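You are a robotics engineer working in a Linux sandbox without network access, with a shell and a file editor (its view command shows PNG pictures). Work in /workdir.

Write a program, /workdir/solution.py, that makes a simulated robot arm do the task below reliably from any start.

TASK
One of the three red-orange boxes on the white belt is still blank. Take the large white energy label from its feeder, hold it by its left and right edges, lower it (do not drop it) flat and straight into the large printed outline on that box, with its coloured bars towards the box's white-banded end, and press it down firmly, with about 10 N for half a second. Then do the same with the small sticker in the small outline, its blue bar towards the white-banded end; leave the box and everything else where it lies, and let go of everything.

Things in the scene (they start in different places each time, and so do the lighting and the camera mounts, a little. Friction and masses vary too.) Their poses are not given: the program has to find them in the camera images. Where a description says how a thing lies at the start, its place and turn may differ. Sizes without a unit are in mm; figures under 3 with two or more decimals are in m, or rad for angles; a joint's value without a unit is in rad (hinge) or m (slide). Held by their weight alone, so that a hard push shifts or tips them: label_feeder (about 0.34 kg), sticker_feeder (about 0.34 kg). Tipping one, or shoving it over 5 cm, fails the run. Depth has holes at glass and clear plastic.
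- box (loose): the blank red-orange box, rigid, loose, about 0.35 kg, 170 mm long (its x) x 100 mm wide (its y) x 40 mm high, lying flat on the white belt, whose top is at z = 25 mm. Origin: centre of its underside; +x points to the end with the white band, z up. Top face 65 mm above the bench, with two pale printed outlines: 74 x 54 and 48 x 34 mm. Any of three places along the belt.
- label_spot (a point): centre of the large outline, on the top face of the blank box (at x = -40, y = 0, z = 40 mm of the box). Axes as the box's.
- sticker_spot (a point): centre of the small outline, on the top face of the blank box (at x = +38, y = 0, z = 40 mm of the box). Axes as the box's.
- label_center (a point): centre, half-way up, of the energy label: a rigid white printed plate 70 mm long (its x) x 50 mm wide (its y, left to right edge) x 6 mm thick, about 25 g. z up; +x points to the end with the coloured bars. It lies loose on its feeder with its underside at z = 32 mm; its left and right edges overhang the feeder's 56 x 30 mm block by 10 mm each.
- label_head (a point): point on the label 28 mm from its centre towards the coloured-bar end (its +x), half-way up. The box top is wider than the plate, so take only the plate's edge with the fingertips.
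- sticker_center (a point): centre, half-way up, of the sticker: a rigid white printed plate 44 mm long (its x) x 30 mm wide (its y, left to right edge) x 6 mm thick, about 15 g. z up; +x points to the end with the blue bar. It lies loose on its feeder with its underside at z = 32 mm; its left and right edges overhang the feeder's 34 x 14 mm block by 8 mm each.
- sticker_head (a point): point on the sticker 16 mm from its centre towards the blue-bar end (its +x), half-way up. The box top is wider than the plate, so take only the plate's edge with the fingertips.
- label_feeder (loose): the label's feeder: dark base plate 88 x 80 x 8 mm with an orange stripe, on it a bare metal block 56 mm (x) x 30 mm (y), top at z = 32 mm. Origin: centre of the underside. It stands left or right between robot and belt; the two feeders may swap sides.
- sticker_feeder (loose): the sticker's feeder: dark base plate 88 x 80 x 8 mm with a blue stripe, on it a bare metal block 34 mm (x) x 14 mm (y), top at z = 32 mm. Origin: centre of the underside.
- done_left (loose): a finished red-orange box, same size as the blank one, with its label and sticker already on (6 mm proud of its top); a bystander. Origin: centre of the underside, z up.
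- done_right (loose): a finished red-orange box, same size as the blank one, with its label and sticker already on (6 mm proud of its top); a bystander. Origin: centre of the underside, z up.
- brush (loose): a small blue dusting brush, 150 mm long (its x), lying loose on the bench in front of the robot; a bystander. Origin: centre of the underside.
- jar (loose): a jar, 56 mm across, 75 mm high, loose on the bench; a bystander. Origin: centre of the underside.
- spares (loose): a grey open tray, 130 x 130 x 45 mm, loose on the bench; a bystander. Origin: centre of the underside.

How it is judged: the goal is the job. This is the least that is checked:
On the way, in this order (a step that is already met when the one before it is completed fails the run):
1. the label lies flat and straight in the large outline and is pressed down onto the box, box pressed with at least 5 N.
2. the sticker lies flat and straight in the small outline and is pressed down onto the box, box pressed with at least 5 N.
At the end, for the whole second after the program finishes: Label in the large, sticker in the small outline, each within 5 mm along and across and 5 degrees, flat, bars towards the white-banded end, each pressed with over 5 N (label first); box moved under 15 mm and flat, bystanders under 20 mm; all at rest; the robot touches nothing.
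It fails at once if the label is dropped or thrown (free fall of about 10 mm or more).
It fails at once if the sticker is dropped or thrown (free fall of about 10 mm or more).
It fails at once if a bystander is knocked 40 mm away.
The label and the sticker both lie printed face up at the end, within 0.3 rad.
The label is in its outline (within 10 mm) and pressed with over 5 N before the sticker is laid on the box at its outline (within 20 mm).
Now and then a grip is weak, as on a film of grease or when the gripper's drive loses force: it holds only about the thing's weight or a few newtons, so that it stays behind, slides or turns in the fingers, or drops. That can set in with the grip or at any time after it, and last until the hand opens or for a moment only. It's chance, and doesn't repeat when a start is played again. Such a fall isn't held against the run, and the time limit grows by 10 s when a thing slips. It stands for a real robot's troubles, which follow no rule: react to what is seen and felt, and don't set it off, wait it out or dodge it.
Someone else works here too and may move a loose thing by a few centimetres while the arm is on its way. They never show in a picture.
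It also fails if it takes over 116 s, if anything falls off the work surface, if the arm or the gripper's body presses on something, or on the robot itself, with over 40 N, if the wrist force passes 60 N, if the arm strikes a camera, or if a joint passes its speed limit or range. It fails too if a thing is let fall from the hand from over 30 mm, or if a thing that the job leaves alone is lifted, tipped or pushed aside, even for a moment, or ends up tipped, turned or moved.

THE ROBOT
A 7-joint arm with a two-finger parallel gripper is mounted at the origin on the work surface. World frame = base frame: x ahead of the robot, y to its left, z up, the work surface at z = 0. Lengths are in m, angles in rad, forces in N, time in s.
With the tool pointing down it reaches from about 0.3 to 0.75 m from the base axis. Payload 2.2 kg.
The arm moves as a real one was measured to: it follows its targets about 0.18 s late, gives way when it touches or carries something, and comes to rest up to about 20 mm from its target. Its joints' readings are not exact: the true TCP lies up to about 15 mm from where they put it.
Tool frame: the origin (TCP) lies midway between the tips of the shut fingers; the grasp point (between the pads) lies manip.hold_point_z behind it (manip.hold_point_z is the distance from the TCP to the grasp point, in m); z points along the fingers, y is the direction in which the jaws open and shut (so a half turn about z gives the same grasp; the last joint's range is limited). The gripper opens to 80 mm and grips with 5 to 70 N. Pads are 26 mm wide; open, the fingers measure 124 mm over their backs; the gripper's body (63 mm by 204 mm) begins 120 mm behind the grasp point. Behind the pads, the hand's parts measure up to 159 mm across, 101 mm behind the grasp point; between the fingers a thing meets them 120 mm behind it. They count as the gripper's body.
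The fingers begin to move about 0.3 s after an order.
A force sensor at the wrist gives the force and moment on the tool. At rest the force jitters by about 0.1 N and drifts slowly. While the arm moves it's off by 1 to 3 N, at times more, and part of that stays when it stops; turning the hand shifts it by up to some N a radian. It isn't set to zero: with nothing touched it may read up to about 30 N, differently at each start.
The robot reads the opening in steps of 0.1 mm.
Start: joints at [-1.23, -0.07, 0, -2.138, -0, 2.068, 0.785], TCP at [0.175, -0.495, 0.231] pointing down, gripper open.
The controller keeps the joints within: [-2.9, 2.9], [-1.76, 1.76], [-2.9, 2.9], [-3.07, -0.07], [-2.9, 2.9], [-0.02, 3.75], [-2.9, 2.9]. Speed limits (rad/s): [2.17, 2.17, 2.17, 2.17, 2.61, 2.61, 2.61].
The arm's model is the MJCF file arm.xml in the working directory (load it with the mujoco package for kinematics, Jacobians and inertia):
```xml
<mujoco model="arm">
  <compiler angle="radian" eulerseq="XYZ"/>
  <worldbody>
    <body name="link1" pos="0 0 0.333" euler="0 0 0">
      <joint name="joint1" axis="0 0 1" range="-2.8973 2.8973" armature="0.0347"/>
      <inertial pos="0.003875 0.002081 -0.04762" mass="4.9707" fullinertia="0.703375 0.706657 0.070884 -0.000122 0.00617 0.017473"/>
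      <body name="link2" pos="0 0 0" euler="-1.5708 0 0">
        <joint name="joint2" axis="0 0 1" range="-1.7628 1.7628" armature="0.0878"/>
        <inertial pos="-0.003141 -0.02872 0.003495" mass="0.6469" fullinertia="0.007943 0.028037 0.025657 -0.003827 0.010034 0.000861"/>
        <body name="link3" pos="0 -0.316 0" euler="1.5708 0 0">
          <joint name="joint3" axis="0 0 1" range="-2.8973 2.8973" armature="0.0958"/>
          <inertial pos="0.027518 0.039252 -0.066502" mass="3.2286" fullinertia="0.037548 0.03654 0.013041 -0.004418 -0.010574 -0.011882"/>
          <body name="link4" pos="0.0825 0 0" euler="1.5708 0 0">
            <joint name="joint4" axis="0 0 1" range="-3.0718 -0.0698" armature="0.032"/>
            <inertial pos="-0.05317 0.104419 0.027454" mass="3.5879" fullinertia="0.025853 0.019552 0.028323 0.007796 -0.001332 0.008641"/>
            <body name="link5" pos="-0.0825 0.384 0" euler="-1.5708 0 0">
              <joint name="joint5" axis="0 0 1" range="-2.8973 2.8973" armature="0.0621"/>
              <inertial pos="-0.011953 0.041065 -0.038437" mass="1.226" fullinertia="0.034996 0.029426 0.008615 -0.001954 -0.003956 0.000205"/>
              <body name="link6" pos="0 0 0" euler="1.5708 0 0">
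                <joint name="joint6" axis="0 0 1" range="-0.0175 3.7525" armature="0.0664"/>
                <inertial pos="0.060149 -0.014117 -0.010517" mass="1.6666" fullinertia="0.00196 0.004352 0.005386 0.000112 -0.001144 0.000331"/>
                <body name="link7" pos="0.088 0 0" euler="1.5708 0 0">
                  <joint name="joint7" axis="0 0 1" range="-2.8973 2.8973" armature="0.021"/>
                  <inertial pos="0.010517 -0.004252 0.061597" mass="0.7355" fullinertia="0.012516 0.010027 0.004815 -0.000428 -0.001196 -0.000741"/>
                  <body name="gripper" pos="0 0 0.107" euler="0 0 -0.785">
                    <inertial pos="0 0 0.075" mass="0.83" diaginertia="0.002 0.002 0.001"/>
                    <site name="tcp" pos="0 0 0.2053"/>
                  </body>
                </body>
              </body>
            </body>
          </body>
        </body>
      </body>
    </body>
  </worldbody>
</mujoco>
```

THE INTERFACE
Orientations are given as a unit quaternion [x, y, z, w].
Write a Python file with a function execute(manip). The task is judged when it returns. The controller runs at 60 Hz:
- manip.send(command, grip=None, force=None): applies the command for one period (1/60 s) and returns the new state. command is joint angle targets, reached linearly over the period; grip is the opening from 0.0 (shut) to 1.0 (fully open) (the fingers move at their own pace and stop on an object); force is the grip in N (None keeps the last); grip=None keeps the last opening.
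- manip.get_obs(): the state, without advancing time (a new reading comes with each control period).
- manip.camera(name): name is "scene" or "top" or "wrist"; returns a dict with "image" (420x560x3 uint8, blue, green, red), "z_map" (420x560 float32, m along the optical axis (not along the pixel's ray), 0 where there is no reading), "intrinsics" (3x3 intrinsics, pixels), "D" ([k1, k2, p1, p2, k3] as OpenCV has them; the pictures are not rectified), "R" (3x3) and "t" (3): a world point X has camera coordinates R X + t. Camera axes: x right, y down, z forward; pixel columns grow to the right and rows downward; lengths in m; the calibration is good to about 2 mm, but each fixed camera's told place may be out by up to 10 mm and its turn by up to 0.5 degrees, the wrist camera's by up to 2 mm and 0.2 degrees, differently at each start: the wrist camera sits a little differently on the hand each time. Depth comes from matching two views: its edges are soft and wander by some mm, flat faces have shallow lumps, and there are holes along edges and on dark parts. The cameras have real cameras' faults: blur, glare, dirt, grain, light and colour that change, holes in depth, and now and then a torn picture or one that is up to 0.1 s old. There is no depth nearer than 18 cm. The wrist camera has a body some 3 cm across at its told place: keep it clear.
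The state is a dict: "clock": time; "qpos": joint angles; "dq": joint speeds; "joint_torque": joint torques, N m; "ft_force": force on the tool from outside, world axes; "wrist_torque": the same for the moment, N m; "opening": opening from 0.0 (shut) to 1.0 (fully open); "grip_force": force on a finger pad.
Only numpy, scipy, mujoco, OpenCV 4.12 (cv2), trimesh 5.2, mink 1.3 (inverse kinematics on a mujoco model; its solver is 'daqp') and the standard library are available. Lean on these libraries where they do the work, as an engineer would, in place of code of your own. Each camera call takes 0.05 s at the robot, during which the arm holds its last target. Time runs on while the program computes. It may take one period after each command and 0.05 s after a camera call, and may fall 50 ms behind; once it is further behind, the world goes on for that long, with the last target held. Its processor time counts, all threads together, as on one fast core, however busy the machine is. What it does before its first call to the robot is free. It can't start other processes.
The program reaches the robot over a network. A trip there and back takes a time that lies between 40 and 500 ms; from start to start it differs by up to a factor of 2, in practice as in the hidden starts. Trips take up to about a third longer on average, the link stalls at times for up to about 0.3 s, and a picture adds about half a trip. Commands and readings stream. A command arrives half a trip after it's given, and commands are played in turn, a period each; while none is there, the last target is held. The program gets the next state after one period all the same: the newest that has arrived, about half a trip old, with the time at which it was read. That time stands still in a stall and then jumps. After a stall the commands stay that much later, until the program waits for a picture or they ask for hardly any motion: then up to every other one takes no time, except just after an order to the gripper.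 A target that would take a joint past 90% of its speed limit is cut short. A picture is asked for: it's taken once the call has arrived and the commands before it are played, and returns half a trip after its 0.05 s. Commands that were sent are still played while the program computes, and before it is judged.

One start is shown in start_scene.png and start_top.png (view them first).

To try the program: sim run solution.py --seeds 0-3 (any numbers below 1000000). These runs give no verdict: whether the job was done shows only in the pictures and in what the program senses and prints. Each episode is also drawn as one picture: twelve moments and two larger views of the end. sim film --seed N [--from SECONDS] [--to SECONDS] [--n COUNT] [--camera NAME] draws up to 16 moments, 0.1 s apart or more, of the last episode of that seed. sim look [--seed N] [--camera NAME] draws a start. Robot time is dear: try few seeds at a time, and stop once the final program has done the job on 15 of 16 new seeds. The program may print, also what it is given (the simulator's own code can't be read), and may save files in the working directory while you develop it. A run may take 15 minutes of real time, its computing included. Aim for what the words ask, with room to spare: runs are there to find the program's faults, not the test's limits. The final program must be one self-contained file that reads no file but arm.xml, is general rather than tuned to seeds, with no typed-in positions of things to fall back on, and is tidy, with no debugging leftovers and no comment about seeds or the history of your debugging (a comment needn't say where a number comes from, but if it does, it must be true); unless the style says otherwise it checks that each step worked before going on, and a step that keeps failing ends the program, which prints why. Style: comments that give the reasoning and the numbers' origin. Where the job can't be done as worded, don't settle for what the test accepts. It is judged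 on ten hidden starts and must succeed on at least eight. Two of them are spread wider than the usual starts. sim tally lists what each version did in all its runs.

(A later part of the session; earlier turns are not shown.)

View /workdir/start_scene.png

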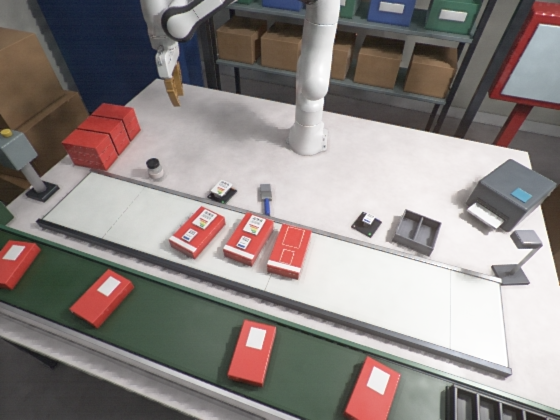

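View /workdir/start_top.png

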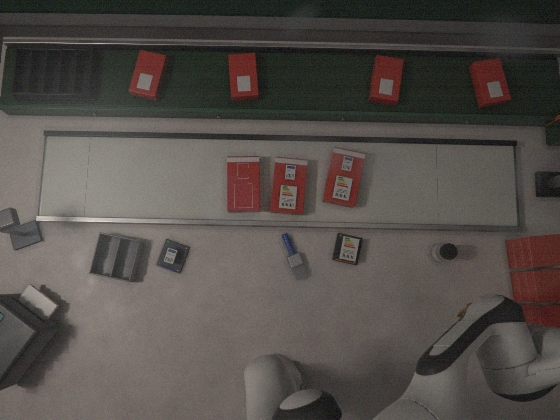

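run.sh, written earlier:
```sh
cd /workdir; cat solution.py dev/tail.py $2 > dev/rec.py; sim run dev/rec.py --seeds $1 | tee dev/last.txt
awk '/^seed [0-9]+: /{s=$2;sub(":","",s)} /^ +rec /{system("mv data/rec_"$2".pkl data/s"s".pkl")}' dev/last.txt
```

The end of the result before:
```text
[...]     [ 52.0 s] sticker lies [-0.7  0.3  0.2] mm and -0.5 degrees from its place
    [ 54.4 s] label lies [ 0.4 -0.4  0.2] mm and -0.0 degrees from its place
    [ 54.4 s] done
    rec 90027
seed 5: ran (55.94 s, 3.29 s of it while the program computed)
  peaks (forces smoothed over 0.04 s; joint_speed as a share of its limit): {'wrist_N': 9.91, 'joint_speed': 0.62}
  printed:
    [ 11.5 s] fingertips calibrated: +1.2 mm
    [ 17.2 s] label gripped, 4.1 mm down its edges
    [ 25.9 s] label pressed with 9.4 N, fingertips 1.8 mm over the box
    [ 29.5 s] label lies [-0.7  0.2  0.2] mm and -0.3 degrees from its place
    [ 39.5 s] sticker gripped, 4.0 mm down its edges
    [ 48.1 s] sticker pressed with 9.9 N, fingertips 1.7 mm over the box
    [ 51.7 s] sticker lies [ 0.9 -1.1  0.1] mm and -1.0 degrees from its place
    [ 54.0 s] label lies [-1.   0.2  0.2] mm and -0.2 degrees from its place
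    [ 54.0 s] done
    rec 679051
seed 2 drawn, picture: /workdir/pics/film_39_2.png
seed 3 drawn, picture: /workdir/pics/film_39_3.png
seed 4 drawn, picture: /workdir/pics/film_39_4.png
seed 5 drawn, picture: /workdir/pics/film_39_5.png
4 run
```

```bash
cd /workdir; sed -i 's/for x in log\[:25\]:print(x)/print([float(x[2]) for x in log]);[print(x) for x in log if .4<x[2]<.82]/' dev/t4.py; OMP_NUM_THREADS=1 python dev/t4.py 0 1 2 3 4 5; python dev/show.py 3 22 64
```

View /workdir/pics/a.png

```text
208
[0.13, 0.14, 0.14, 0.14, 0.14, 0.14, 0.15, 0.15, 0.16, 0.16, 0.16, 0.17, 0.18, 0.18, 0.21, 0.21, 0.21, 0.22, 0.23, 0.24, 0.24, 0.24, 0.25, 0.26, 0.27, 0.28, 0.29, 0.29, 0.31, 0.31, 0.32, 0.32, 0.32, 0.32, 0.32, 0.33, 0.33, 0.33, 0.33, 0.33, 0.34, 0.34, 0.34, 0.34, 0.35, 0.35, 0.36, 0.36, 0.36, 0.36, 0.37, 0.38, 0.38, 0.38, 0.42, 0.44, 0.46, 0.46, 0.48, 0.48, 0.51, 0.52, 0.53, 0.53, 0.55, 0.55, 0.57, 0.6, 0.6, 0.61, 0.62, 0.62, 0.62, 0.62, 0.62, 0.62, 0.62, 0.62, 0.62, 0.62, 0.62, 0.62, 0.62, 0.63, 0.63, 0.63, 0.63, 0.63, 0.63, 0.63, 0.63, 0.63, 0.63, 0.63, 0.63, 0.63, 0.63, 0.63, 0.63, 0.63, 0.64, 0.64, 0.64, 0.64, 0.65, 0.65, 0.65, 0.65, 0.65, 0.65, 0.65, 0.65, 0.65, 0.66, 0.67, 0.68, 0.69, 0.71, 0.71, 0.74, 0.75, 0.75, 0.75, 0.76, 0.76, 0.77, 0.86, 0.87, 0.87, 0.88, 0.88, 0.88, 0.88, 0.89, 0.89, 0.9, 0.9, 0.92, 0.92, 0.92, 0.93, 0.93, 0.93, 0.93, 0.93, 0.93, 0.94, 0.94, 0.94, 0.94, 0.94, 0.94, 0.94, 0.94, 0.94, 0.94, 0.94, 0.94, 0.94, 0.94, 0.94, 0.94, 0.94, 0.94, 0.94, 0.94, 0.94, 0.95, 0.95, 0.95, 0.95, 0.95, 0.95, 0.95, 0.95, 0.95, 0.95, 0.95, 0.95, 0.95, 0.95, 0.95, 0.95, 0.95, 0.95, 0.95, 0.95, 0.95, 0.95, 0.95, 0.95, 0.95, 0.95, 0.95, 0.96, 0.96, 0.96, 0.96, 0.96, 0.96, 0.96, 0.96, 0.96, 0.96, 0.96, 0.96, 0.97, 0.97]
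('sticker', 0.82, np.float64(0.42), '4', 8, array([341., 309.,   2.]))
('sticker', 0.8, np.float64(0.44), '1', 7, array([638., 299.,  75.]))
('sticker', 0.81, np.float64(0.46), '4', 12, array([631., -52.,  72.]))
('sticker', 0.81, np.float64(0.46), '4', 13, array([631., -52.,  72.]))
('sticker', 0.82, np.float64(0.48), '1', 12, array([608., 336.,  73.]))
('sticker', 0.82, np.float64(0.48), '1', 13, array([608., 336.,  73.]))
('sticker', 0.8, np.float64(0.51), '5', 6, array([ 611., -260.,   73.]))
('sticker', 0.81, np.float64(0.52), '5', 7, array([ 611., -260.,   72.]))
('sticker', 0.81, np.float64(0.53), '3', 3, array([458., 326.,  10.]))
('sticker', 0.83, np.float64(0.53), '3', 8, array([506., 202.,  30.]))
('sticker', 0.84, np.float64(0.55), '4', 2, array([ 502., -379.,   30.]))
('sticker', 0.84, np.float64(0.55), '4', 3, array([ 502., -375.,   30.]))
('sticker', 0.85, np.float64(0.57), '0', 6, array([ 548., -243.,   74.]))
('sticker', 0.86, np.float64(0.6), '1', 3, array([451., 231.,   7.]))
('sticker', 0.83, np.float64(0.6), '2', 3, array([ 453., -309.,    4.]))
('sticker', 0.81, np.float64(0.61), '4', 1, array([ 434., -381.,    4.]))
('sticker', 0.82, np.float64(0.62), '0', 12, array([604., -75.,  71.]))
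('sticker', 0.83, np.float64(0.62), '0', 13, array([606., -74.,  71.]))
('sticker', 0.84, np.float64(0.62), '1', 3, array([450., 233.,   7.]))
('sticker', 0.85, np.float64(0.62), '2', 9, array([341., 331.,  13.]))
('sticker', 0.81, np.float64(0.62), '3', 1, array([379., 356.,   9.]))
('sticker', 0.8, np.float64(0.62), '3', 1, array([367., 363.,   8.]))
('sticker', 0.84, np.float64(0.62), '3', 12, array([ 307., -362.,   15.]))
('sticker', 0.84, np.float64(0.62), '4', 1, array([ 401., -410.,    5.]))
('sticker', 0.85, np.float64(0.62), '4', 1, array([ 420., -332.,    2.]))
('sticker', 0.82, np.float64(0.62), '4', 3, array([ 428., -384.,    4.]))
('sticker', 0.87, np.float64(0.62), '4', 12, array([636., -37.,  69.]))
('sticker', 0.87, np.float64(0.62), '4', 13, array([636., -37.,  69.]))
('sticker', 0.84, np.float64(0.62), '5', 2, array([389., 275.,   6.]))
('sticker', 0.82, np.float64(0.63), '0', 1, array([352., 319.,   8.]))
('sticker', 0.8, np.float64(0.63), '0', 1, array([337., 309.,   7.]))
('sticker', 0.85, np.float64(0.63), '0', 2, array([345., 318.,   7.]))
('sticker', 0.85, np.float64(0.63), '0', 3, array([345., 317.,   7.]))
('sticker', 0.85, np.float64(0.63), '0', 3, array([346., 318.,   7.]))
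('sticker', 0.82, np.float64(0.63), '0', 9, array([ 291., -418.,    8.]))
('sticker', 0.85, np.float64(0.63), '1', 1, array([449., 233.,   8.]))
('sticker', 0.83, np.float64(0.63), '1', 1, array([444., 238.,   8.]))
('sticker', 0.84, np.float64(0.63), '1', 1, array([435., 166.,   7.]))
('sticker', 0.83, np.float64(0.63), '1', 1, array([444., 174.,   8.]))
('sticker', 0.84, np.float64(0.63), '1', 2, array([444., 237.,   7.]))
('sticker', 0.82, np.float64(0.63), '3', 1, array([411., 339.,   9.]))
('sticker', 0.84, np.float64(0.63), '3', 3, array([402., 344.,   8.]))
('sticker', 0.85, np.float64(0.63), '4', 1, array([ 418., -395.,    4.]))
('sticker', 0.84, np.float64(0.63), '4', 2, array([ 421., -390.,    4.]))
('sticker', 0.85, np.float64(0.63), '5', 1, array([370., 224.,   6.]))
('sticker', 0.84, np.float64(0.63), '5', 1, array([344., 220.,   5.]))
('sticker', 0.84, np.float64(0.64), '2', 1, array([ 427., -345.,    5.]))
('sticker', 0.83, np.float64(0.64), '2', 1, array([ 426., -344.,    5.]))
('sticker', 0.83, np.float64(0.64), '3', 2, array([360., 254.,   6.]))
('sticker', 0.83, np.float64(0.64), '5', 3, array([365., 225.,   4.]))
('sticker', 0.83, np.float64(0.65), '0', 1, array([416., 285.,   9.]))
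('sticker', 0.82, np.float64(0.65), '0', 1, array([406., 300.,   9.]))
('sticker', 0.85, np.float64(0.65), '0', 6, array([571., -84.,  71.]))
('sticker', 0.85, np.float64(0.65), '0', 7, array([571., -84.,  71.]))
('sticker', 0.86, np.float64(0.65), '0', 8, array([ 292., -420.,    8.]))
('sticker', 0.86, np.float64(0.65), '0', 8, array([ 287., -407.,    8.]))
('sticker', 0.86, np.float64(0.65), '0', 9, array([ 359., -382.,   15.]))
('sticker', 0.85, np.float64(0.65), '2', 6, array([584., 222.,  70.]))
('sticker', 0.85, np.float64(0.65), '2', 7, array([586., 222.,  70.]))
('sticker', 0.83, np.float64(0.66), '2', 2, array([ 360., -310.,    4.]))
('sticker', 0.87, np.float64(0.67), '5', 9, array([ 373., -312.,   13.]))
('sticker', 0.86, np.float64(0.68), '0', 2, array([320., 302.,   6.]))
('sticker', 0.86, np.float64(0.69), '1', 9, array([ 362., -272.,   14.]))
('sticker', 0.87, np.float64(0.71), '2', 10, array([342., 331.,  13.]))
('sticker', 0.86, np.float64(0.71), '4', 9, array([406., 344.,  12.]))
('sticker', 0.82, np.float64(0.74), '0', 2, array([304., 292.,   5.]))
('sticker', 0.89, np.float64(0.75), '0', 8, array([ 361., -384.,   16.]))
('sticker', 0.89, np.float64(0.75), '1', 8, array([ 365., -278.,   15.]))
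('sticker', 0.89, np.float64(0.75), '4', 8, array([414., 346.,  12.]))
('sticker', 0.9, np.float64(0.76), '3', 11, array([ 308., -368.,   16.]))
('sticker', 0.9, np.float64(0.76), '5', 8, array([ 377., -317.,   13.]))
('sticker', 0.9, np.float64(0.77), '2', 8, array([348., 328.,  14.]))
1 5.4 label 0.97 [372.6 301.4  46. ] -27.57 [-30.5 -10.7] hand [-25.5 -16.7  80.3] -2.46
2 8.4 label 0.95 [370.4 302.5  45. ] -27.24 [-29.6 -10. ] hand [ 3.  -0.  17.3] -0.33
3 15.2 label 0.96 [371.1 303.1  45. ] -27.08 [-30.2 -11.7] hand [-0.4 -0.8 16.2] -0.15
4 21.6 label 0.93 [578.7 179.8 128.9] 0.13 [-0.9 -0.5] hand [ 0.7  0.5 -5.3] -0.05
4 21.6 box 0.99 [643.1 182.1  75. ] 1.26 [-29.4   7.4] hand [-62.3  -0.8  50.4] -1.16
5 23.4 label 0.93 [602.8 181.8  95. ] 1.21 [-30.8   7.4] hand [ 0.7  0.5 -5.3] 0.03
5 23.4 box 0.99 [642.5 183.3  74.6] 1.53 [-29.5   5.7] hand [-38.4  -0.1  16.2] -0.29
6 30.9 label 0.97 [604.9 181.5  80.1] 1.43 [-29.3   1.2] hand [-20.9   1.3  44.8] 0.14
7 31.5 label 0.98 [604.9 181.5  80.1] 1.45 [-30.3   5. ] hand [-20.9   1.1  44.8] 0.12
7 31.5 box 0.99 [643.4 182.5  75.1] 1.44 [-29.8   5.8] hand [-59.2   1.   50.9] 0.13
8 34.2 label 0.96 [604.3 182.2  79.5] 1.60 [-31.5   3.9] hand [ 0.8 -0.5 17. ] -0.14
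9 41.0 label 0.98 [605.6 181.6  80.1] 1.48 [-29.8   4.4] hand [-19.9   0.4  45.2] 0.12
10 41.6 label 0.98 [605.6 181.6  80.1] 1.49 [-29.4   4.4] hand [-20.    0.4  45.2] 0.11
10 41.6 box 0.99 [643.4 182.5  75.1] 1.46 [-30.1   6.3] hand [-57.5   0.4  51.3] 0.14
11 44.7 sticker 0.96 [ 293.4 -346.7   45.6] -56.17 [ 1.  31.3] hand [-26.7  -0.2  82. ] -3.86
12 47.9 sticker 0.97 [ 295.1 -344.2   44.8] -56.83 [-5.2 30.7] hand [ 0.6 -2.9 19.2] 0.65
13 56.6 sticker 0.88 [588.9 174.3 128. ] 3.21 [-29.5   6. ] hand [ 0.9  8.7 -5.2] -1.71
13 56.6 box 0.99 [643.4 182.6  75. ] 1.38 [-29.2   6. ] hand [-52.5   1.4  49.3] 0.12
14 58.7 sticker 0.80 None
14 58.7 box 0.98 [642.4 183.3  73. ] 1.34 [-29.2   7.3] hand [40.4  0.7 17.2] 0.10
15 65.9 sticker 0.97 [682.  183.7  80.8] 0.61 [-34.8   3.2] hand [-18.8   0.5  43.2] 0.73
16 66.5 sticker 0.97 [682.  183.8  80.8] 0.64 [-35.3   5.8] hand [-18.8   0.4  43.2] 0.70
16 66.5 box 1.00 [643.5 182.8  73.6] 1.02 [-29.7   9. ] hand [19.6  0.6 49.2] 0.32
17 68.4 label 0.97 [605.6 181.6  80.1] 1.50 [-29.2   5.5] hand [-18.4  -0.4  45.3] -0.02
18 69.0 label 0.97 [605.6 181.6  80. ] 1.50 [-29.4   5.2] hand [-18.4  -0.4  45.3] -0.02
18 69.0 box 0.99 [643.7 182.3  75.1] 1.26 [-30.1   6. ] hand [-56.2  -0.5  51.4] 0.23
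[[-10.  31.   0.  11.   6.   2.  -1.]
 [  0.   0.   0.   0.   0.   0.   0.]
 [-13. -43.   0.  12.   3.   3.   0.]]
```

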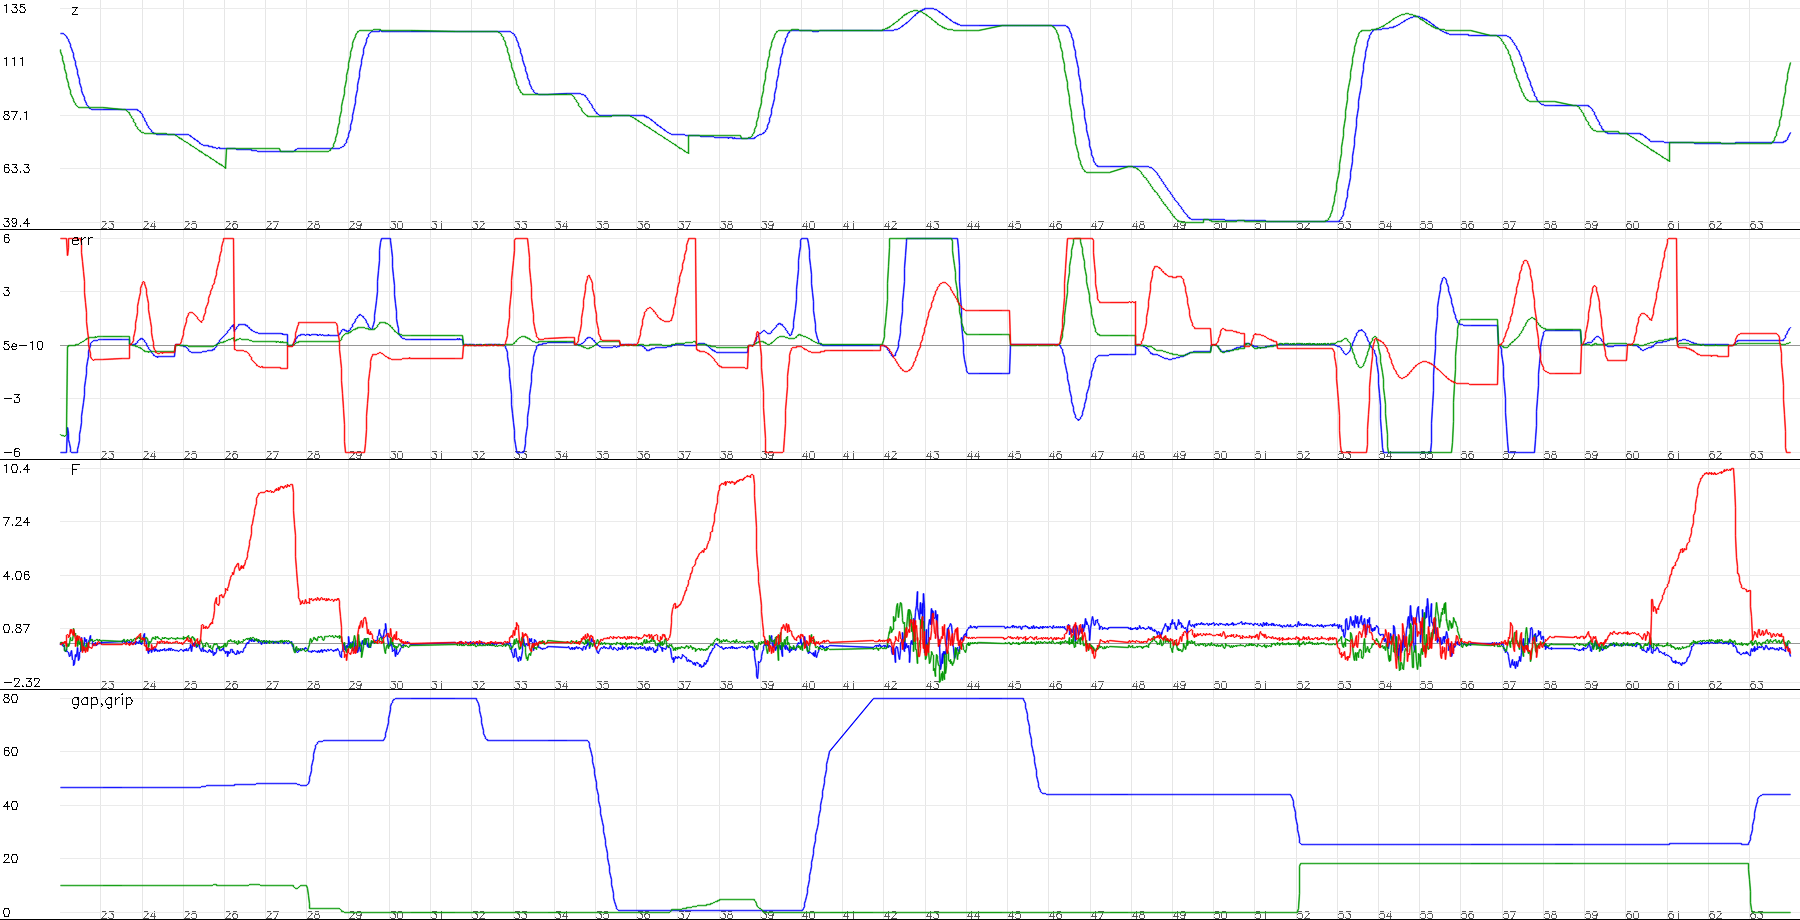

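```bash
cd /workdir; PYTHONPATH=dev python - <<'E'
from ed import *
between('''        """Correlation of the print in full colour''','    def find(self','''        """How well the worse half of the print matches: the bars by colour, the barcode by its lines.

        The blue stripe on a feeder, say, passes for the one half but not for the other.
        """
        step = 0.0005
        drawn = pattern(plate, step)
        image, valid, _ = self.rectify(T, np.array(drawn.shape[1::-1]) // 2 * step, step)
        head = np.arange(drawn.shape[1]) > drawn.shape[1] // 2
        bars = [ink(picture, step)[valid & head].ravel() for picture in (image, drawn)]
        code = [ink(picture.mean(axis=2), step, 0.007)[valid & ~head] for picture in (image, drawn)]
        if min(len(bars[0]), len(code[0])) < 300:
            return 0.0
        return np.minimum(np.corrcoef(bars)[0, 1], np.corrcoef(code)[0, 1])

''')
E
sed -i 's/.4<x\[2\]<.82/.45<x[2]<.8/' dev/t4.py; OMP_NUM_THREADS=1 python dev/t4.py 0 1 2 3 4 5
cat > dev/gaps.py <<'E'
import pickle,sys,numpy as np
for sd in sys.argv[1:]:
    L=pickle.load(open('data/s%s.pkl'%sd,'rb'))['L'];out=[];last=None
    for l in L[::20]:
        o=l[1];k=(round(o['opening']*80,1),round(o['grip_force']))
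        if k[1]>2 and (last is None or abs(k[0]-last[0])>.25 or abs(k[1]-last[1])>1):out.append('%.0fs %.1f/%d'%(o['clock'],*k));last=k
    print(sd,*out,sep=' | ')
E
python dev/gaps.py 0 1 2 3 4 5
```

```text
208
[-0.35, -0.34, -0.31, -0.31, -0.28, -0.27, -0.26, -0.26, -0.26, -0.26, -0.25, -0.24, -0.24, -0.23, -0.22, -0.22, -0.21, -0.21, -0.21, -0.21, -0.21, -0.21, -0.2, -0.2, -0.2, -0.2, -0.2, -0.19, -0.19, -0.19, -0.19, -0.19, -0.19, -0.19, -0.18, -0.18, -0.18, -0.18, -0.18, -0.18, -0.17, -0.17, -0.17, -0.17, -0.17, -0.17, -0.16, -0.16, -0.16, -0.15, -0.15, -0.15, -0.15, -0.15, -0.15, -0.15, -0.15, -0.15, -0.15, -0.14, -0.14, -0.13, -0.13, -0.13, -0.12, -0.12, -0.12, -0.12, -0.12, -0.11, -0.11, -0.1, -0.1, -0.1, -0.1, -0.09, -0.09, -0.09, -0.09, -0.08, -0.07, -0.07, -0.07, -0.07, -0.07, -0.07, -0.06, -0.06, -0.06, -0.05, -0.04, -0.04, -0.04, -0.02, -0.01, -0.01, 0.0, 0.0, 0.01, 0.02, 0.02, 0.03, 0.04, 0.04, 0.05, 0.06, 0.07, 0.08, 0.09, 0.09, 0.09, 0.12, 0.13, 0.13, 0.14, 0.15, 0.15, 0.15, 0.2, 0.21, 0.21, 0.3, 0.43, 0.45, 0.58, 0.59, 0.76, 0.77, 0.79, 0.79, 0.79, 0.8, 0.82, 0.82, 0.83, 0.83, 0.84, 0.84, 0.84, 0.85, 0.85, 0.85, 0.85, 0.85, 0.85, 0.86, 0.86, 0.86, 0.86, 0.86, 0.86, 0.86, 0.87, 0.87, 0.87, 0.87, 0.87, 0.87, 0.88, 0.88, 0.88, 0.88, 0.88, 0.88, 0.88, 0.89, 0.89, 0.89, 0.89, 0.9, 0.9, 0.9, 0.9, 0.9, 0.91, 0.92, 0.92, 0.92, 0.92, 0.92, 0.92, 0.92, 0.92, 0.92, 0.92, 0.92, 0.92, 0.93, 0.93, 0.93, 0.93, 0.93, 0.93, 0.93, 0.93, 0.93, 0.94, 0.94, 0.94, 0.94, 0.94, 0.94, 0.94, 0.94, 0.94, 0.95, 0.95, 0.95]
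('sticker', 0.87, np.float64(0.58), '4', 13, array([636., -37.,  69.]))
('sticker', 0.87, np.float64(0.59), '4', 12, array([636., -37.,  69.]))
('sticker', 0.95, np.float64(0.76), '2', 13, array([661.,  76.,  78.]))
('label', 0.96, np.float64(0.77), '3', 8, array([604., 182.,  80.]))
('label', 0.95, np.float64(0.79), '0', 2, array([362., 270.,  45.]))
('sticker', 0.95, np.float64(0.79), '2', 10, array([322., 335.,  43.]))
('sticker', 0.96, np.float64(0.79), '2', 14, array([662.,  76.,  78.]))
0 | 15s 46.5/34 | 35s 26.6/35
1 | 18s 46.4/35 | 27s 47.3/14 | 41s 26.4/35 | 52s 28.2/3
2 | 16s 47.2/18 | 40s 27.3/18
3 | 18s 46.7/10 | 26s 47.0/10 | 26s 47.3/10 | 27s 48.0/10 | 28s 47.4/10 | 38s 0.4/3 | 38s 0.4/5 | 52s 25.3/18 | 62s 25.6/18 | 63s 28.2/3
4 | 17s 47.2/18 | 39s 27.3/18 | 49s 28.0/4
5 | 17s 47.1/18 | 39s 27.3/18
```

```bash
cd /workdir; PYTHONPATH=dev python - <<'E'
from ed import *
between('GAP_TOLERANCE =','JAW_ROOM =','''GAP_TOLERANCE = 0.009   # The pads give: on a held plate the opening reads up to 5 mm under its width.
''')
rep("GRIP_FORCE / 2","GRIP_FORCE / 3")
E
bash dev/run.sh 6-13 | grep -v -e drawn -e ' rec '; python dev/gaps.py 6 7 8 9 10 11 12 13
```

```text
seed 6: ran (57.49 s, 3.38 s of it while the program computed)
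  peaks (forces smoothed over 0.04 s; joint_speed as a share of its limit): {'wrist_N': 9.79, 'joint_speed': 0.62}
  printed:
    [ 12.3 s] fingertips calibrated: -1.8 mm
    [ 18.2 s] label gripped, 4.2 mm down its edges
    [ 26.9 s] label pressed with 9.5 N, fingertips 1.7 mm over the box
    [ 30.8 s] label lies [-0.5  0.2  0.1] mm and -0.2 degrees from its place
    [ 40.5 s] sticker gripped, 3.8 mm down its edges
    [ 49.3 s] sticker pressed with 10.0 N, fingertips 2.0 mm over the box
    [ 53.1 s] sticker lies [ 0.9 -0.1  0.1] mm and -0.8 degrees from its place
    [ 55.5 s] label lies [-0.8  0.2  0.2] mm and -0.1 degrees from its place
    [ 55.5 s] done
seed 7: ran (59.37 s, 3.23 s of it while the program computed)
  peaks (forces smoothed over 0.04 s; joint_speed as a share of its limit): {'wrist_N': 10.69, 'joint_speed': 0.62}
  printed:
    [ 12.2 s] fingertips calibrated: -0.4 mm
    [ 18.2 s] label gripped, 4.1 mm down its edges
    [ 27.3 s] label pressed with 10.0 N, fingertips 1.7 mm over the box
    [ 31.4 s] label lies [-0.3 -0.5  0.1] mm and 0.1 degrees from its place
    [ 41.9 s] sticker gripped, 4.1 mm down its edges
    [ 50.8 s] sticker pressed with 9.9 N, fingertips 1.8 mm over the box
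    [ 54.8 s] sticker lies [ 0.1 -0.4  0. ] mm and -0.1 degrees from its place
    [ 57.4 s] label lies [-0.6 -0.5  0.2] mm and 0.1 degrees from its place
    [ 57.4 s] done
seed 8: ran (84.28 s, 4.18 s of it while the program computed)
  peaks (forces smoothed over 0.04 s; joint_speed as a share of its limit): {'wrist_N': 9.75, 'joint_speed': 0.62}
  printed:
    [ 11.7 s] fingertips calibrated: -0.3 mm
    [ 17.5 s] label gripped, 4.1 mm down its edges
    [ 26.0 s] label pressed with 9.7 N, fingertips 1.8 mm over the box
    [ 29.7 s] label lies [-0.5 -0.2  0.1] mm and 0.1 degrees from its place
    [ 39.4 s] sticker gripped, 3.7 mm down its edges
    [ 48.8 s] sticker pressed with 9.2 N, fingertips -1.4 mm over the box
    [ 52.5 s] sticker lies [ 2.1 -0.2  0.1] mm and -1.0 degrees from its place
    [ 59.4 s] sticker pressed by the fingertips with 8.9 N
    [ 62.1 s] sticker lies [ 3.5 -0.3  0.1] mm and -1.1 degrees from its place
    [ 67.9 s] sticker gripped, 4.2 mm down its edges
    [ 76.2 s] sticker pressed with 9.7 N, fingertips 1.1 mm over the box
    [ 80.0 s] sticker lies [ 1.5 -0.3  0.1] mm and -0.8 degrees from its place
    [ 82.3 s] label lies [-0.8 -0.2  0.1] mm and 0.1 degrees from its place
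    [ 82.3 s] done
seed 9: ran (73.02 s, 3.91 s of it while the program computed)
  peaks (forces smoothed over 0.04 s; joint_speed as a share of its limit): {'wrist_N': 9.57, 'joint_speed': 0.62}
  printed:
    [ 12.2 s] fingertips calibrated: -0.4 mm
    [ 18.0 s] label gripped, 4.1 mm down its edges
    [ 24.9 s] the label slipped out of the fingers; trying again
    [ 28.2 s] label lies [-16.7   2.3   0.1] mm and 0.2 degrees from its place
    [ 33.9 s] label gripped, 4.1 mm down its edges
    [ 41.5 s] label pressed with 9.5 N, fingertips 1.2 mm over the box
    [ 45.3 s] label lies [ 0.6 -0.   0.1] mm and 0.0 degrees from its place
    [ 55.8 s] sticker gripped, 4.0 mm down its edges
    [ 64.9 s] sticker pressed with 9.7 N, fingertips 1.4 mm over the box
    [ 68.7 s] sticker lies [1.1 0.3 0.1] mm and -1.0 degrees from its place
    [ 71.1 s] label lies [ 0.2 -0.   0.1] mm and 0.0 degrees from its place
    [ 71.1 s] done
seed 10: ran (56.85 s, 3.31 s of it while the program computed)
  peaks (forces smoothed over 0.04 s; joint_speed as a share of its limit): {'wrist_N': 9.87, 'joint_speed': 0.52}
  printed:
    [ 10.8 s] fingertips calibrated: +1.7 mm
    [ 16.7 s] label gripped, 4.1 mm down its edges
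    [ 25.2 s] label pressed with 9.8 N, fingertips 1.7 mm over the box
    [ 29.1 s] label lies [-0.1 -0.5  0.1] mm and -0.3 degrees from its place
    [ 38.6 s] sticker gripped, 4.0 mm down its edges
    [ 48.4 s] sticker pressed with 9.6 N, fingertips 1.8 mm over the box
    [ 52.4 s] sticker lies [ 0.8 -0.2  0.1] mm and -0.8 degrees from its place
    [ 54.9 s] label lies [-0.4 -0.4  0.1] mm and -0.2 degrees from its place
    [ 54.9 s] done
seed 11: ran (58.03 s, 3.31 s of it while the program computed)
  peaks (forces smoothed over 0.04 s; joint_speed as a share of its limit): {'wrist_N': 9.81, 'joint_speed': 0.62}
  printed:
    [ 12.2 s] fingertips calibrated: +1.6 mm
    [ 17.9 s] label gripped, 4.1 mm down its edges
    [ 26.7 s] label pressed with 9.8 N, fingertips 1.7 mm over the box
    [ 30.5 s] label lies [-0.4  0.   0.1] mm and 0.2 degrees from its place
    [ 41.0 s] sticker gripped, 4.0 mm down its edges
    [ 49.9 s] sticker pressed with 9.9 N, fingertips 1.8 mm over the box
    [ 53.7 s] sticker lies [0.4 0.  0.1] mm and -0.5 degrees from its place
    [ 56.1 s] label lies [-0.7 -0.   0.2] mm and 0.2 degrees from its place
    [ 56.1 s] done
seed 12: ran (57.09 s, 3.19 s of it while the program computed)
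  peaks (forces smoothed over 0.04 s; joint_speed as a share of its limit): {'wrist_N': 9.85, 'joint_speed': 0.62}
  printed:
    [ 12.7 s] fingertips calibrated: -1.8 mm
    [ 18.6 s] label gripped, 4.3 mm down its edges
    [ 27.8 s] label pressed with 9.8 N, fingertips 1.5 mm over the box
    [ 31.6 s] label lies [ 0.4 -0.   0.1] mm and -0.1 degrees from its place
    [ 40.3 s] sticker gripped, 3.9 mm down its edges
    [ 48.9 s] sticker pressed with 9.6 N, fingertips 1.8 mm over the box
    [ 52.8 s] sticker lies [ 0.8 -0.7  0. ] mm and -1.0 degrees from its place
    [ 55.2 s] label lies [0.1 0.  0.1] mm and -0.3 degrees from its place
    [ 55.2 s] done
seed 13: ran (55.43 s, 3.24 s of it while the program computed)
  peaks (forces smoothed over 0.04 s; joint_speed as a share of its limit): {'wrist_N': 10.05, 'joint_speed': 0.46}
  printed:
    [ 10.7 s] fingertips calibrated: -0.6 mm
    [ 16.6 s] label gripped, 4.0 mm down its edges
    [ 25.4 s] label pressed with 9.5 N, fingertips 1.8 mm over the box
    [ 29.2 s] label lies [ 0.6 -0.6  0.1] mm and -0.3 degrees from its place
    [ 38.3 s] sticker gripped, 4.0 mm down its edges
    [ 47.3 s] sticker pressed with 9.6 N, fingertips 1.7 mm over the box
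    [ 51.1 s] sticker lies [0.1 0.1 0.1] mm and -1.3 degrees from its place
    [ 53.5 s] label lies [ 0.3 -0.5  0.1] mm and -0.2 degrees from its place
    [ 53.5 s] done
8 run
6 | 18s 47.1/18 | 40s 27.3/18
7 | 18s 47.1/18 | 42s 27.3/18
8 | 17s 47.1/18 | 39s 26.0/13 | 47s 26.6/12 | 47s 27.1/13 | 48s 27.6/12 | 59s 0.4/3 | 59s 0.4/5 | 60s 0.4/3 | 67s 25.4/18 | 76s 25.7/18 | 77s 28.4/3
9 | 18s 47.1/18 | 33s 45.2/18 | 41s 45.5/18 | 55s 25.1/18 | 64s 25.4/18 | 65s 26.1/12
10 | 16s 47.1/18 | 38s 27.3/18
11 | 17s 47.1/18 | 40s 27.3/18
12 | 18s 47.2/18 | 40s 27.6/8 | 40s 27.3/18
13 | 16s 47.1/18 | 38s 27.3/18
```

```bash
cd /workdir; PYTHONPATH=dev python - <<'E'
from ed import *
rep("GRIP_DEPTH = 0.0042     # Of the 6 mm edge; the tips then stay nearly 2 mm clear of the box.","GRIP_DEPTH = 0.004      # Two thirds of the 6 mm edge, so that the tips stay clear of the box.")
rep("0.0008 < clearance","0.0006 < clearance")
rep("9.9 - 4.1 * np.arange(6)","10 - 4.1 * np.arange(6)")
rep("ACCEPT_SHIFT = 0.003    #","ACCEPT_SHIFT = 0.0035   #")
rep("        elapsed, firm_since, trim, loads = 0.0, 0.0, 0.0, []\n","        elapsed, firm_since, loads = 0.0, 0.0, []\n        trim = 0.5  # What the springs lose as the soft fingertips give.\n")
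E
cat > dev/moved.py <<'E'
import sys;sys.path.insert(0,'.')
from solution import *
import pickle
for sd in sys.argv[1:]:
    R=pickle.load(open('data/s%s.pkl'%sd,'rb'));b,l,s=survey(View(R['P'][0][1]));last={'box':b[0],'label':l[0],'sticker':s[0]};out=[];mn={}
    for i,th,g,r,tu,ud,T,sc in R['F']:
        if T is None or not ud:continue
        d=np.linalg.norm(T[:2,3]-last[th[0]][:2,3]);last[th[0]]=T;mn[th[0]]=round(min(mn.get(th[0],1),sc),2)
        if .005<d<.1:out.append('%s@%d %.0f'%(th[0],i,d*1e3))
    print(sd,out,mn)
E
python dev/moved.py 0 1 2 3 4 5 6 7 8 9 10 11 12 13
cat > dev/inj.py <<'E'
_init=Spy.__init__
def init(s,m):
    _init(s,m);st={'n':0}
    def send(q,g,f):
        o=m.get_obs()
        if o['grip_force']>15 or 0<st['n']:st['n']+=1
        return m.send(q,.75 if 150<st['n']<165 else g,f)
    s.send=send
Spy.__init__=init
CUT=110
E
bash dev/run.sh 14 dev/inj.py
```

```text
0 ['label@1 8', 'box@4 14', 'sticker@8 20'] {'label': 0.88, 'box': 0.96, 'sticker': 0.95}
1 ['label@1 22', 'box@4 24', 'sticker@8 34'] {'label': 0.95, 'box': 0.95, 'sticker': 0.95}
2 ['label@1 19', 'box@4 8', 'sticker@8 7'] {'label': 0.97, 'box': 0.96, 'sticker': 0.95}
3 ['label@1 20', 'box@4 9', 'sticker@11 8'] {'label': 0.95, 'box': 0.98, 'sticker': 0.96}
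4 ['label@1 26', 'box@4 19', 'sticker@8 19'] {'label': 0.94, 'box': 0.97, 'sticker': 0.96}
5 ['label@1 15', 'box@4 17', 'sticker@8 21'] {'label': 0.95, 'box': 0.97, 'sticker': 0.96}
6 ['label@1 19', 'box@4 12', 'sticker@8 15'] {'label': 0.91, 'box': 0.94, 'sticker': 0.9}
7 ['label@1 22', 'box@4 13', 'sticker@8 17'] {'label': 0.97, 'box': 0.98, 'sticker': 0.96}
8 ['label@1 15', 'box@4 8', 'sticker@8 15'] {'label': 0.95, 'box': 0.97, 'sticker': 0.96}
9 ['box@4 8', 'box@7 17', 'box@9 16', 'sticker@13 21'] {'label': 0.92, 'box': 0.93, 'sticker': 0.96}
10 ['label@1 17', 'box@4 16', 'sticker@8 16'] {'label': 0.96, 'box': 0.97, 'sticker': 0.96}
11 ['label@1 27', 'box@4 24', 'sticker@8 19'] {'label': 0.94, 'box': 0.97, 'sticker': 0.95}
12 ['label@1 13', 'box@4 21', 'sticker@8 29'] {'label': 0.95, 'box': 0.97, 'sticker': 0.95}
13 ['label@1 23', 'box@4 15'] {'label': 0.97, 'box': 0.96, 'sticker': 0.95}
seed 14: ran (64.46 s, 3.77 s of it while the program computed)
  peaks (forces smoothed over 0.04 s; joint_speed as a share of its limit): {'wrist_N': 11.35, 'joint_speed': 0.45}
  printed:
    [ 10.5 s] fingertips calibrated: -0.6 mm
    [ 16.3 s] label gripped, 3.9 mm down its edges
    [ 19.3 s] the label slipped out of the fingers; trying again
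    [ 21.7 s] label lies [-28.6   4.1   0.1] mm and 6.1 degrees from its place
    [ 27.3 s] label gripped, 4.3 mm down its edges
    [ 34.4 s] label pressed with 9.7 N, fingertips 1.6 mm over the box
    [ 38.1 s] label lies [-0.2 -0.7  0.1] mm and 0.3 degrees from its place
    [ 47.9 s] sticker gripped, 3.6 mm down its edges
    [ 56.6 s] sticker pressed with 10.5 N, fingertips 2.1 mm over the box
    [ 60.2 s] sticker lies [ 0.5 -0.2  0.1] mm and -0.3 degrees from its place
    [ 62.5 s] label lies [-0.3 -0.6  0.1] mm and 0.2 degrees from its place
    [ 62.5 s] done
    rec 573018
seed 14 drawn, picture: /workdir/pics/film_48_14.png
1 run
```

```bash
cd /workdir; python dev/show.py 9 17 36 | head -24; python -c "
import cv2;cv2.imwrite('pics/b.png',cv2.imread('pics/b.png')[:1080])"
```

View /workdir/pics/b.png

```text
1 5.3 label 0.95 [375.  341.1  45.2] -9.89 [-31.3  -9.1] hand [-18.7   0.2  79.9] -0.13
2 8.2 label 0.93 [372.7 342.1  44.5] -10.04 [-33.  -12.8] hand [ 2.9 -0.7 17.2] 0.13
3 14.9 label 0.92 [374.3 343.5  44.6] -9.90 [-32.2 -11.3] hand [-1.  -1.5 16.2] -0.14
4 21.4 label 0.92 [550.5  88.3 128.9] -9.97 [-0.9 -0.3] hand [ 1.1  1.5 -4.5] 0.01
4 21.4 box 0.97 [608.5  72.6  73.9] -6.00 [-30.7  13.1] hand [-56.5  10.6  52.4] -3.95
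5 23.2 label 0.93 [568.1  77.4  94.2] -5.92 [-31.5  13. ] hand [ 1.1  1.5 -4.5] -0.08
5 23.2 box 0.97 [608.   73.9  73.4] -5.79 [-31.3  11.5] hand [-38.3   0.8  17.6] -0.21
6 27.7 label 0.96 [568.5  78.6  78.6] -5.47 [-31.2  12.9] hand [-18.5   1.   46.8] -0.29
7 28.2 label 0.96 [568.5  78.6  78.6] -5.47 [-30.2  11. ] hand [-18.6   1.1  46.8] -0.30
7 28.2 box 0.93 [624.8  70.6  74.4] -5.72 [-30.9  13.2] hand [-75.3   3.2  52.9] -0.04
8 30.9 label 0.93 [567.9  79.8  78.3] -5.65 [-31.2   9.2] hand [ 0.8 -1.  16.6] 0.18
9 36.1 label 0.93 [569.2  76.3 129.1] -5.45 [-30.9  13.3] hand [ 0.6  1.4 -4.5] -0.26
9 36.1 box 0.98 [608.7  72.9  73.5] -5.91 [-31.   12.7] hand [-37.3   0.2  52.3] 0.20
10 37.8 label 0.93 [567.9  77.2  93.9] -5.73 [-30.6  12.8] hand [ 0.6  1.5 -4.5] -0.20
10 37.8 box 0.98 [608.   73.9  73.4] -5.80 [-31.1  12. ] hand [-38.9   0.5  17.3] -0.12
11 44.8 label 0.96 [569.4  76.6  78.9] -5.67 [-30.6  11.1] hand [-20.    0.9  46.8] -0.13
12 45.3 label 0.96 [569.5  76.6  78.9] -5.69 [-31.4  10.9] hand [-20.    0.9  46.8] -0.12
12 45.3 box 0.98 [608.9  72.7  74.1] -5.73 [-30.6  11.2] hand [-59.4   0.8  52.8] -0.07
13 48.0 sticker 0.96 [ 350.4 -284.7   45. ] -15.92 [-14.2  23.5] hand [-25.3  19.6  82.5] -4.08
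14 51.0 sticker 0.97 [ 351.2 -282.1   44.1] -15.22 [-17.6  32.2] hand [-0.1 -2.7 19. ] -0.73
15 59.4 sticker 0.96 [554.3  79.2 127.6] -7.52 [-29.6  11.9] hand [ 0.5  1.4 -4.4] 1.80
15 59.4 box 0.98 [608.9  72.9  73.9] -5.88 [-29.8  11.8] hand [-52.6   1.6  51. ] 0.17
16 61.4 sticker 0.96 [646.9  70.1  95.6] -7.10 [-29.6  12.1] hand [ 0.5  1.3 -4.4] 1.26
16 61.4 box 0.97 [607.7  73.6  71.8] -5.79 [-29.7  12.7] hand [40.6  1.5 18.3] -0.05
```

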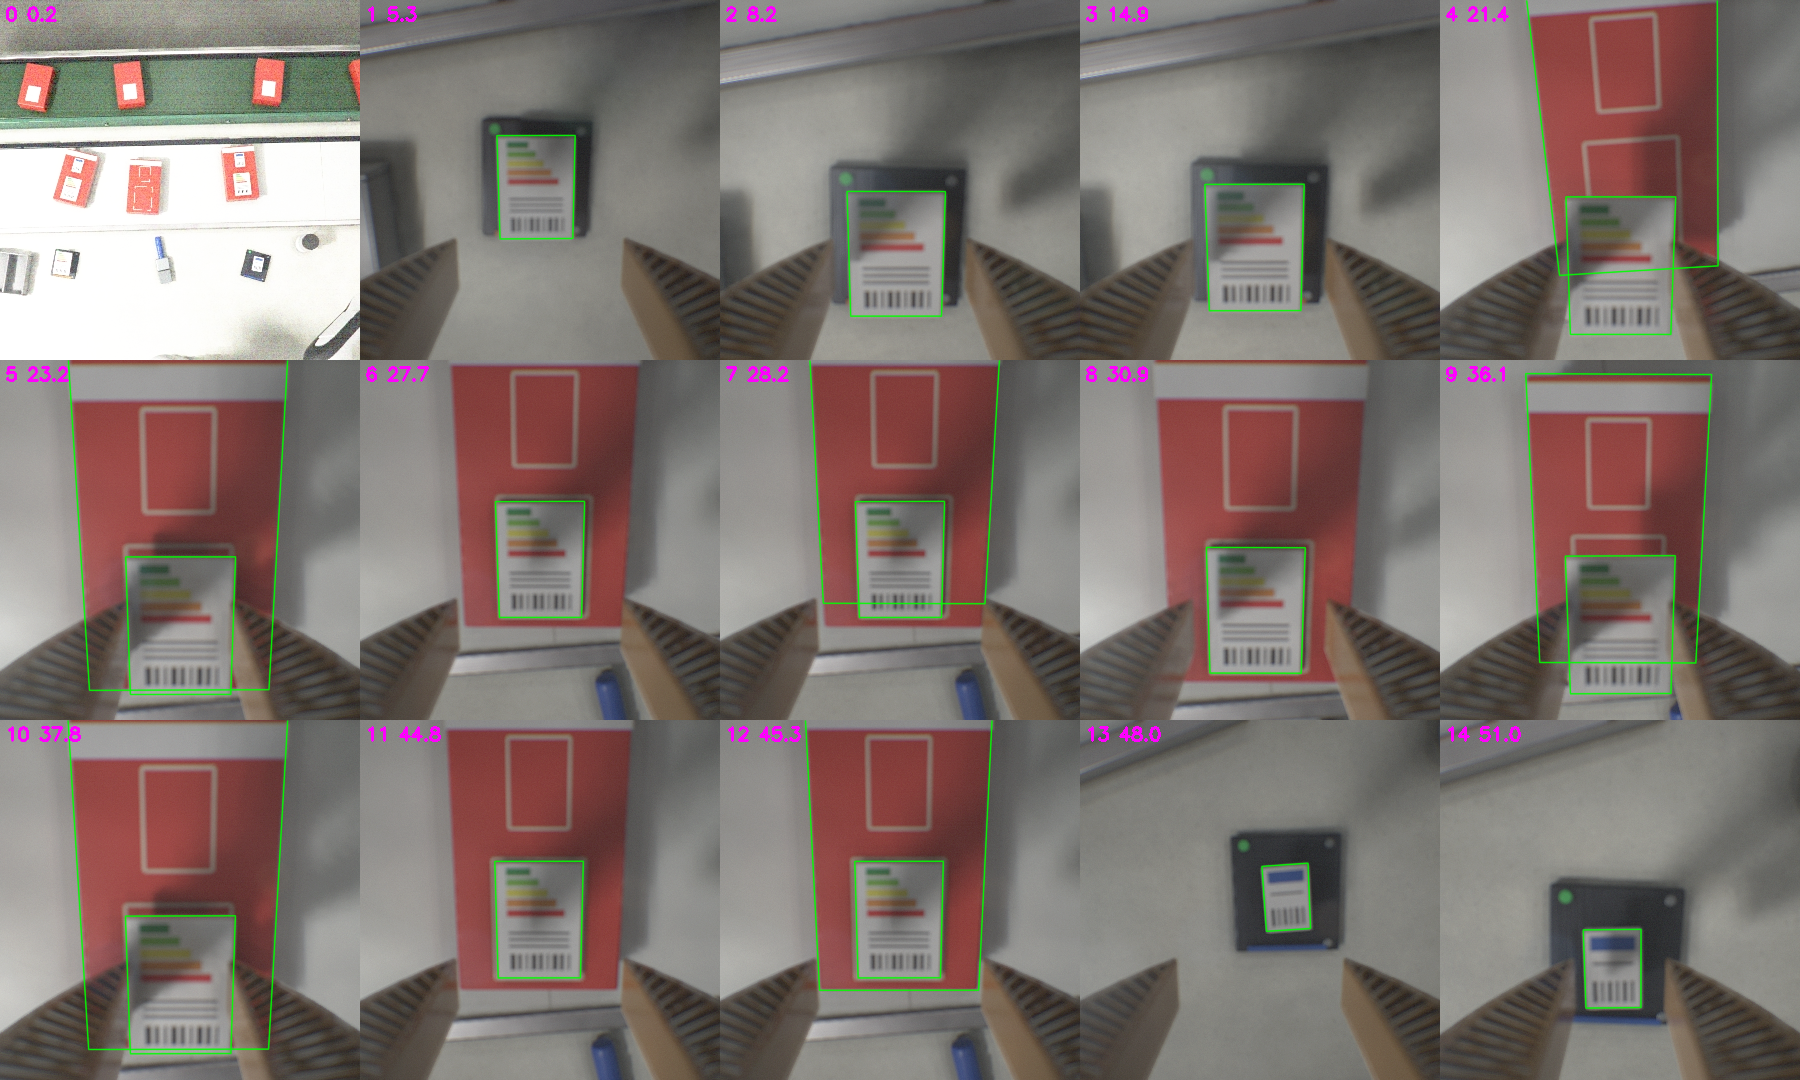

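```bash
cd /workdir; grep -c cross_line solution.py; PYTHONPATH=dev python - <<'E'
from ed import *
rep('''            return T if score > 0.85 else None
''','''            return T if score > 0.85 and self.cross_line_match(T) > 0.6 else None
''')
rep('''    def likeness(self''','''    def cross_line_match(self, T):
        """How well the lines across a box match. Its long edges fit just as well when slid along."""
        step = 0.001
        drawn = pattern(BOX, step)
        image, valid, _ = self.rectify(T, np.array(drawn.shape[1::-1]) // 2 * step, step)
        valid &= box_top_mask(redness(image, step), valid, step)
        return np.corrcoef([np.gradient(blur(redness(picture, step), 1), axis=1)[valid]
                            for picture in (image, drawn)])[0, 1]

    def likeness(self''')
between("        for radius, turn in ((0.02, 0.2)","    def locate",'''        """Update the box's pose, searching around if it isn't where it was. True if it was seen."""
        T = view.track(BOX, self.box)
        if T is None:
            T = view.find(box_with(self.placed), self.box, SEARCH_RADIUS)
        if T is not None:
            self.box = T
        return T is not None

''')
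rep("look().track(box_with(self.placed), self.box)","look().track(BOX, self.box)")
rep("pose(-0.055), TRAVEL_HEIGHT + 0.02 * attempt","pose(-0.035), TRAVEL_HEIGHT + 0.025 * attempt")
rep("in ((TRAVEL_HEIGHT, 0.02, SEARCH_RADIUS, [lead[2, 3]]),","in ((near, 0.02, SEARCH_RADIUS, [lead[2, 3]]),")
rep("            anywhere = (","            near = max(TRAVEL_HEIGHT, lead[2, 3] + 0.075)\n            anywhere = (")
rep("SEARCH_RADIUS = 0.07    # A fixed camera's 20 mm of error and a thing moved by a few cm.","SEARCH_RADIUS = 0.075   # The top and wrist cameras differ by up to 35 mm, and things get moved.")
E
cat > dev/t5.py <<'E'
import sys;sys.path.insert(0,'.')
from solution import *
import pickle,collections
from multiprocessing import Pool
def one(sd):
    rng=np.random.default_rng(int(sd));R=pickle.load(open('data/s%s.pkl'%sd,'rb'));P=R['P'];C=collections.Counter();xs=[]
    class M:
        def get_obs(s):return P[0][2]
    J=Job(M())
    for i,th,g,clear,tu,ud,T,sc in R['F']:
        if th[0]=='sticker':J.placed=[LABEL]
        if T is None or not ud or np.ndim(clear)<2:continue
        v=View(P[i][1]);v.clear=clear;h=relative(T,J.arm.forward(P[i][2]['qpos']));low=h[2,3]<.03
        if th[0]=='box':xs.append(v.cross_line_match(T))
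        for k in range(3):
            a=rng.uniform(0,6.3);r=rng.uniform(.012,.055);G=T@pose(r*np.cos(a),r*np.sin(a)*(k>0),yaw=rng.normal()*.08*(k>0))
            if th[0]!='box':
                if k!=1:continue
                U=v.find(LABEL if th[0]=='label' else STICKER,pose(z=-.007)@G,SEARCH_RADIUS)
            elif low:U=v.track(BOX,G)
            else:J.box=pose(z=-.007)@G;U=J.box if J.see_box(v) else None
            res='none' if U is None else 'ok' if np.linalg.norm(U[:3,3]-T[:3,3])<.002 and abs(yaw_of(relative(U,T)))<.03 else 'WRONG'
            C[th[0],'low' if low else 'high',res]+=1
            if res=='WRONG' or (res=='none' and not(low and th[0]=='box')):print(sd,i,th[0],res,np.round(h[:3,3]*1e3))
    return C,xs
r=Pool(4).map(one,sys.argv[1:]);print(sorted(sum((x[0] for x in r),collections.Counter()).items()));print(np.sort(sum((x[1] for x in r),[]))[:12].round(2))
E
OMP_NUM_THREADS=1 python dev/t5.py 2 3 4 5 6 7 8 9 10 11 12 13 14
```

```text
0
2 14 box WRONG [18.  1. 52.]
2 16 box WRONG [-58.  -1.  54.]
2 16 box WRONG [-58.  -1.  54.]
2 16 box WRONG [-58.  -1.  54.]
7 4 box none [-63.  10.  51.]
7 15 box WRONG [-59.  -1.  52.]
11 4 box none [-78.  -2.  55.]
11 4 box none [-78.  -2.  55.]
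11 7 box none [-60.   0.  55.]
11 8 sticker WRONG [-31.  11.  84.]
11 11 box WRONG [40.  1. 20.]
11 15 box WRONG [-59.  -1.  55.]
11 15 box WRONG [-59.  -1.  55.]
3 16 box WRONG [20.  1. 49.]
3 18 box WRONG [-56.  -0.  51.]
3 18 box WRONG [-56.  -0.  51.]
8 11 box WRONG [40. -1. 18.]
8 11 box WRONG [40. -1. 18.]
8 16 box WRONG [21.  0. 51.]
8 16 box WRONG [21.  0. 51.]
8 23 box WRONG [-60.  -1.  53.]
8 23 box WRONG [-60.  -1.  53.]
12 4 box none [-66.  18.  51.]
12 15 box WRONG [-59.  -1.  51.]
4 4 box none [-71.  -0.  56.]
4 4 box none [-71.  -0.  56.]
4 15 box WRONG [-58.  -1.  56.]
4 15 box WRONG [-58.  -1.  56.]
4 15 box WRONG [-58.  -1.  56.]
9 7 box WRONG [-75.   3.  53.]
9 7 box none [-75.   3.  53.]
9 7 box none [-75.   3.  53.]
9 9 box WRONG [-37.   0.  52.]
9 20 box WRONG [-58.  -1.  53.]
9 20 box WRONG [-58.  -1.  53.]
13 13 box WRONG [18.  1. 51.]
13 15 box WRONG [-59.  -1.  53.]
13 15 box WRONG [-59.  -1.  53.]
13 15 box WRONG [-59.  -1.  53.]
5 4 box none [-65.  14.  53.]
6 4 box none [-65.   4.  51.]
6 4 box none [-65.   4.  51.]
6 4 box none [-65.   4.  51.]
6 15 box WRONG [-60.  -1.  52.]
6 15 box WRONG [-60.  -1.  52.]
6 15 box WRONG [-60.  -1.  52.]
10 4 box none [-65.  10.  53.]
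10 4 box none [-65.  10.  53.]
10 11 box WRONG [41. -2. 20.]
14 5 box none [-82.  14.  52.]
14 16 box WRONG [19.  0. 51.]
14 18 box WRONG [-59.  -1.  53.]
14 18 box WRONG [-59.  -1.  53.]
[(('box', 'high', 'WRONG'), 32), (('box', 'high', 'none'), 16), (('box', 'high', 'ok'), 168), (('box', 'low', 'WRONG'), 4), (('box', 'low', 'none'), 63), (('box', 'low', 'ok'), 17), (('label', 'high', 'ok'), 71), (('label', 'low', 'ok'), 29), (('sticker', 'high', 'WRONG'), 1), (('sticker', 'high', 'ok'), 42), (('sticker', 'low', 'ok'), 16)]
[0.46 0.86 0.87 0.88 0.88 0.89 0.89 0.89 0.89 0.9  0.9  0.9 ]
```

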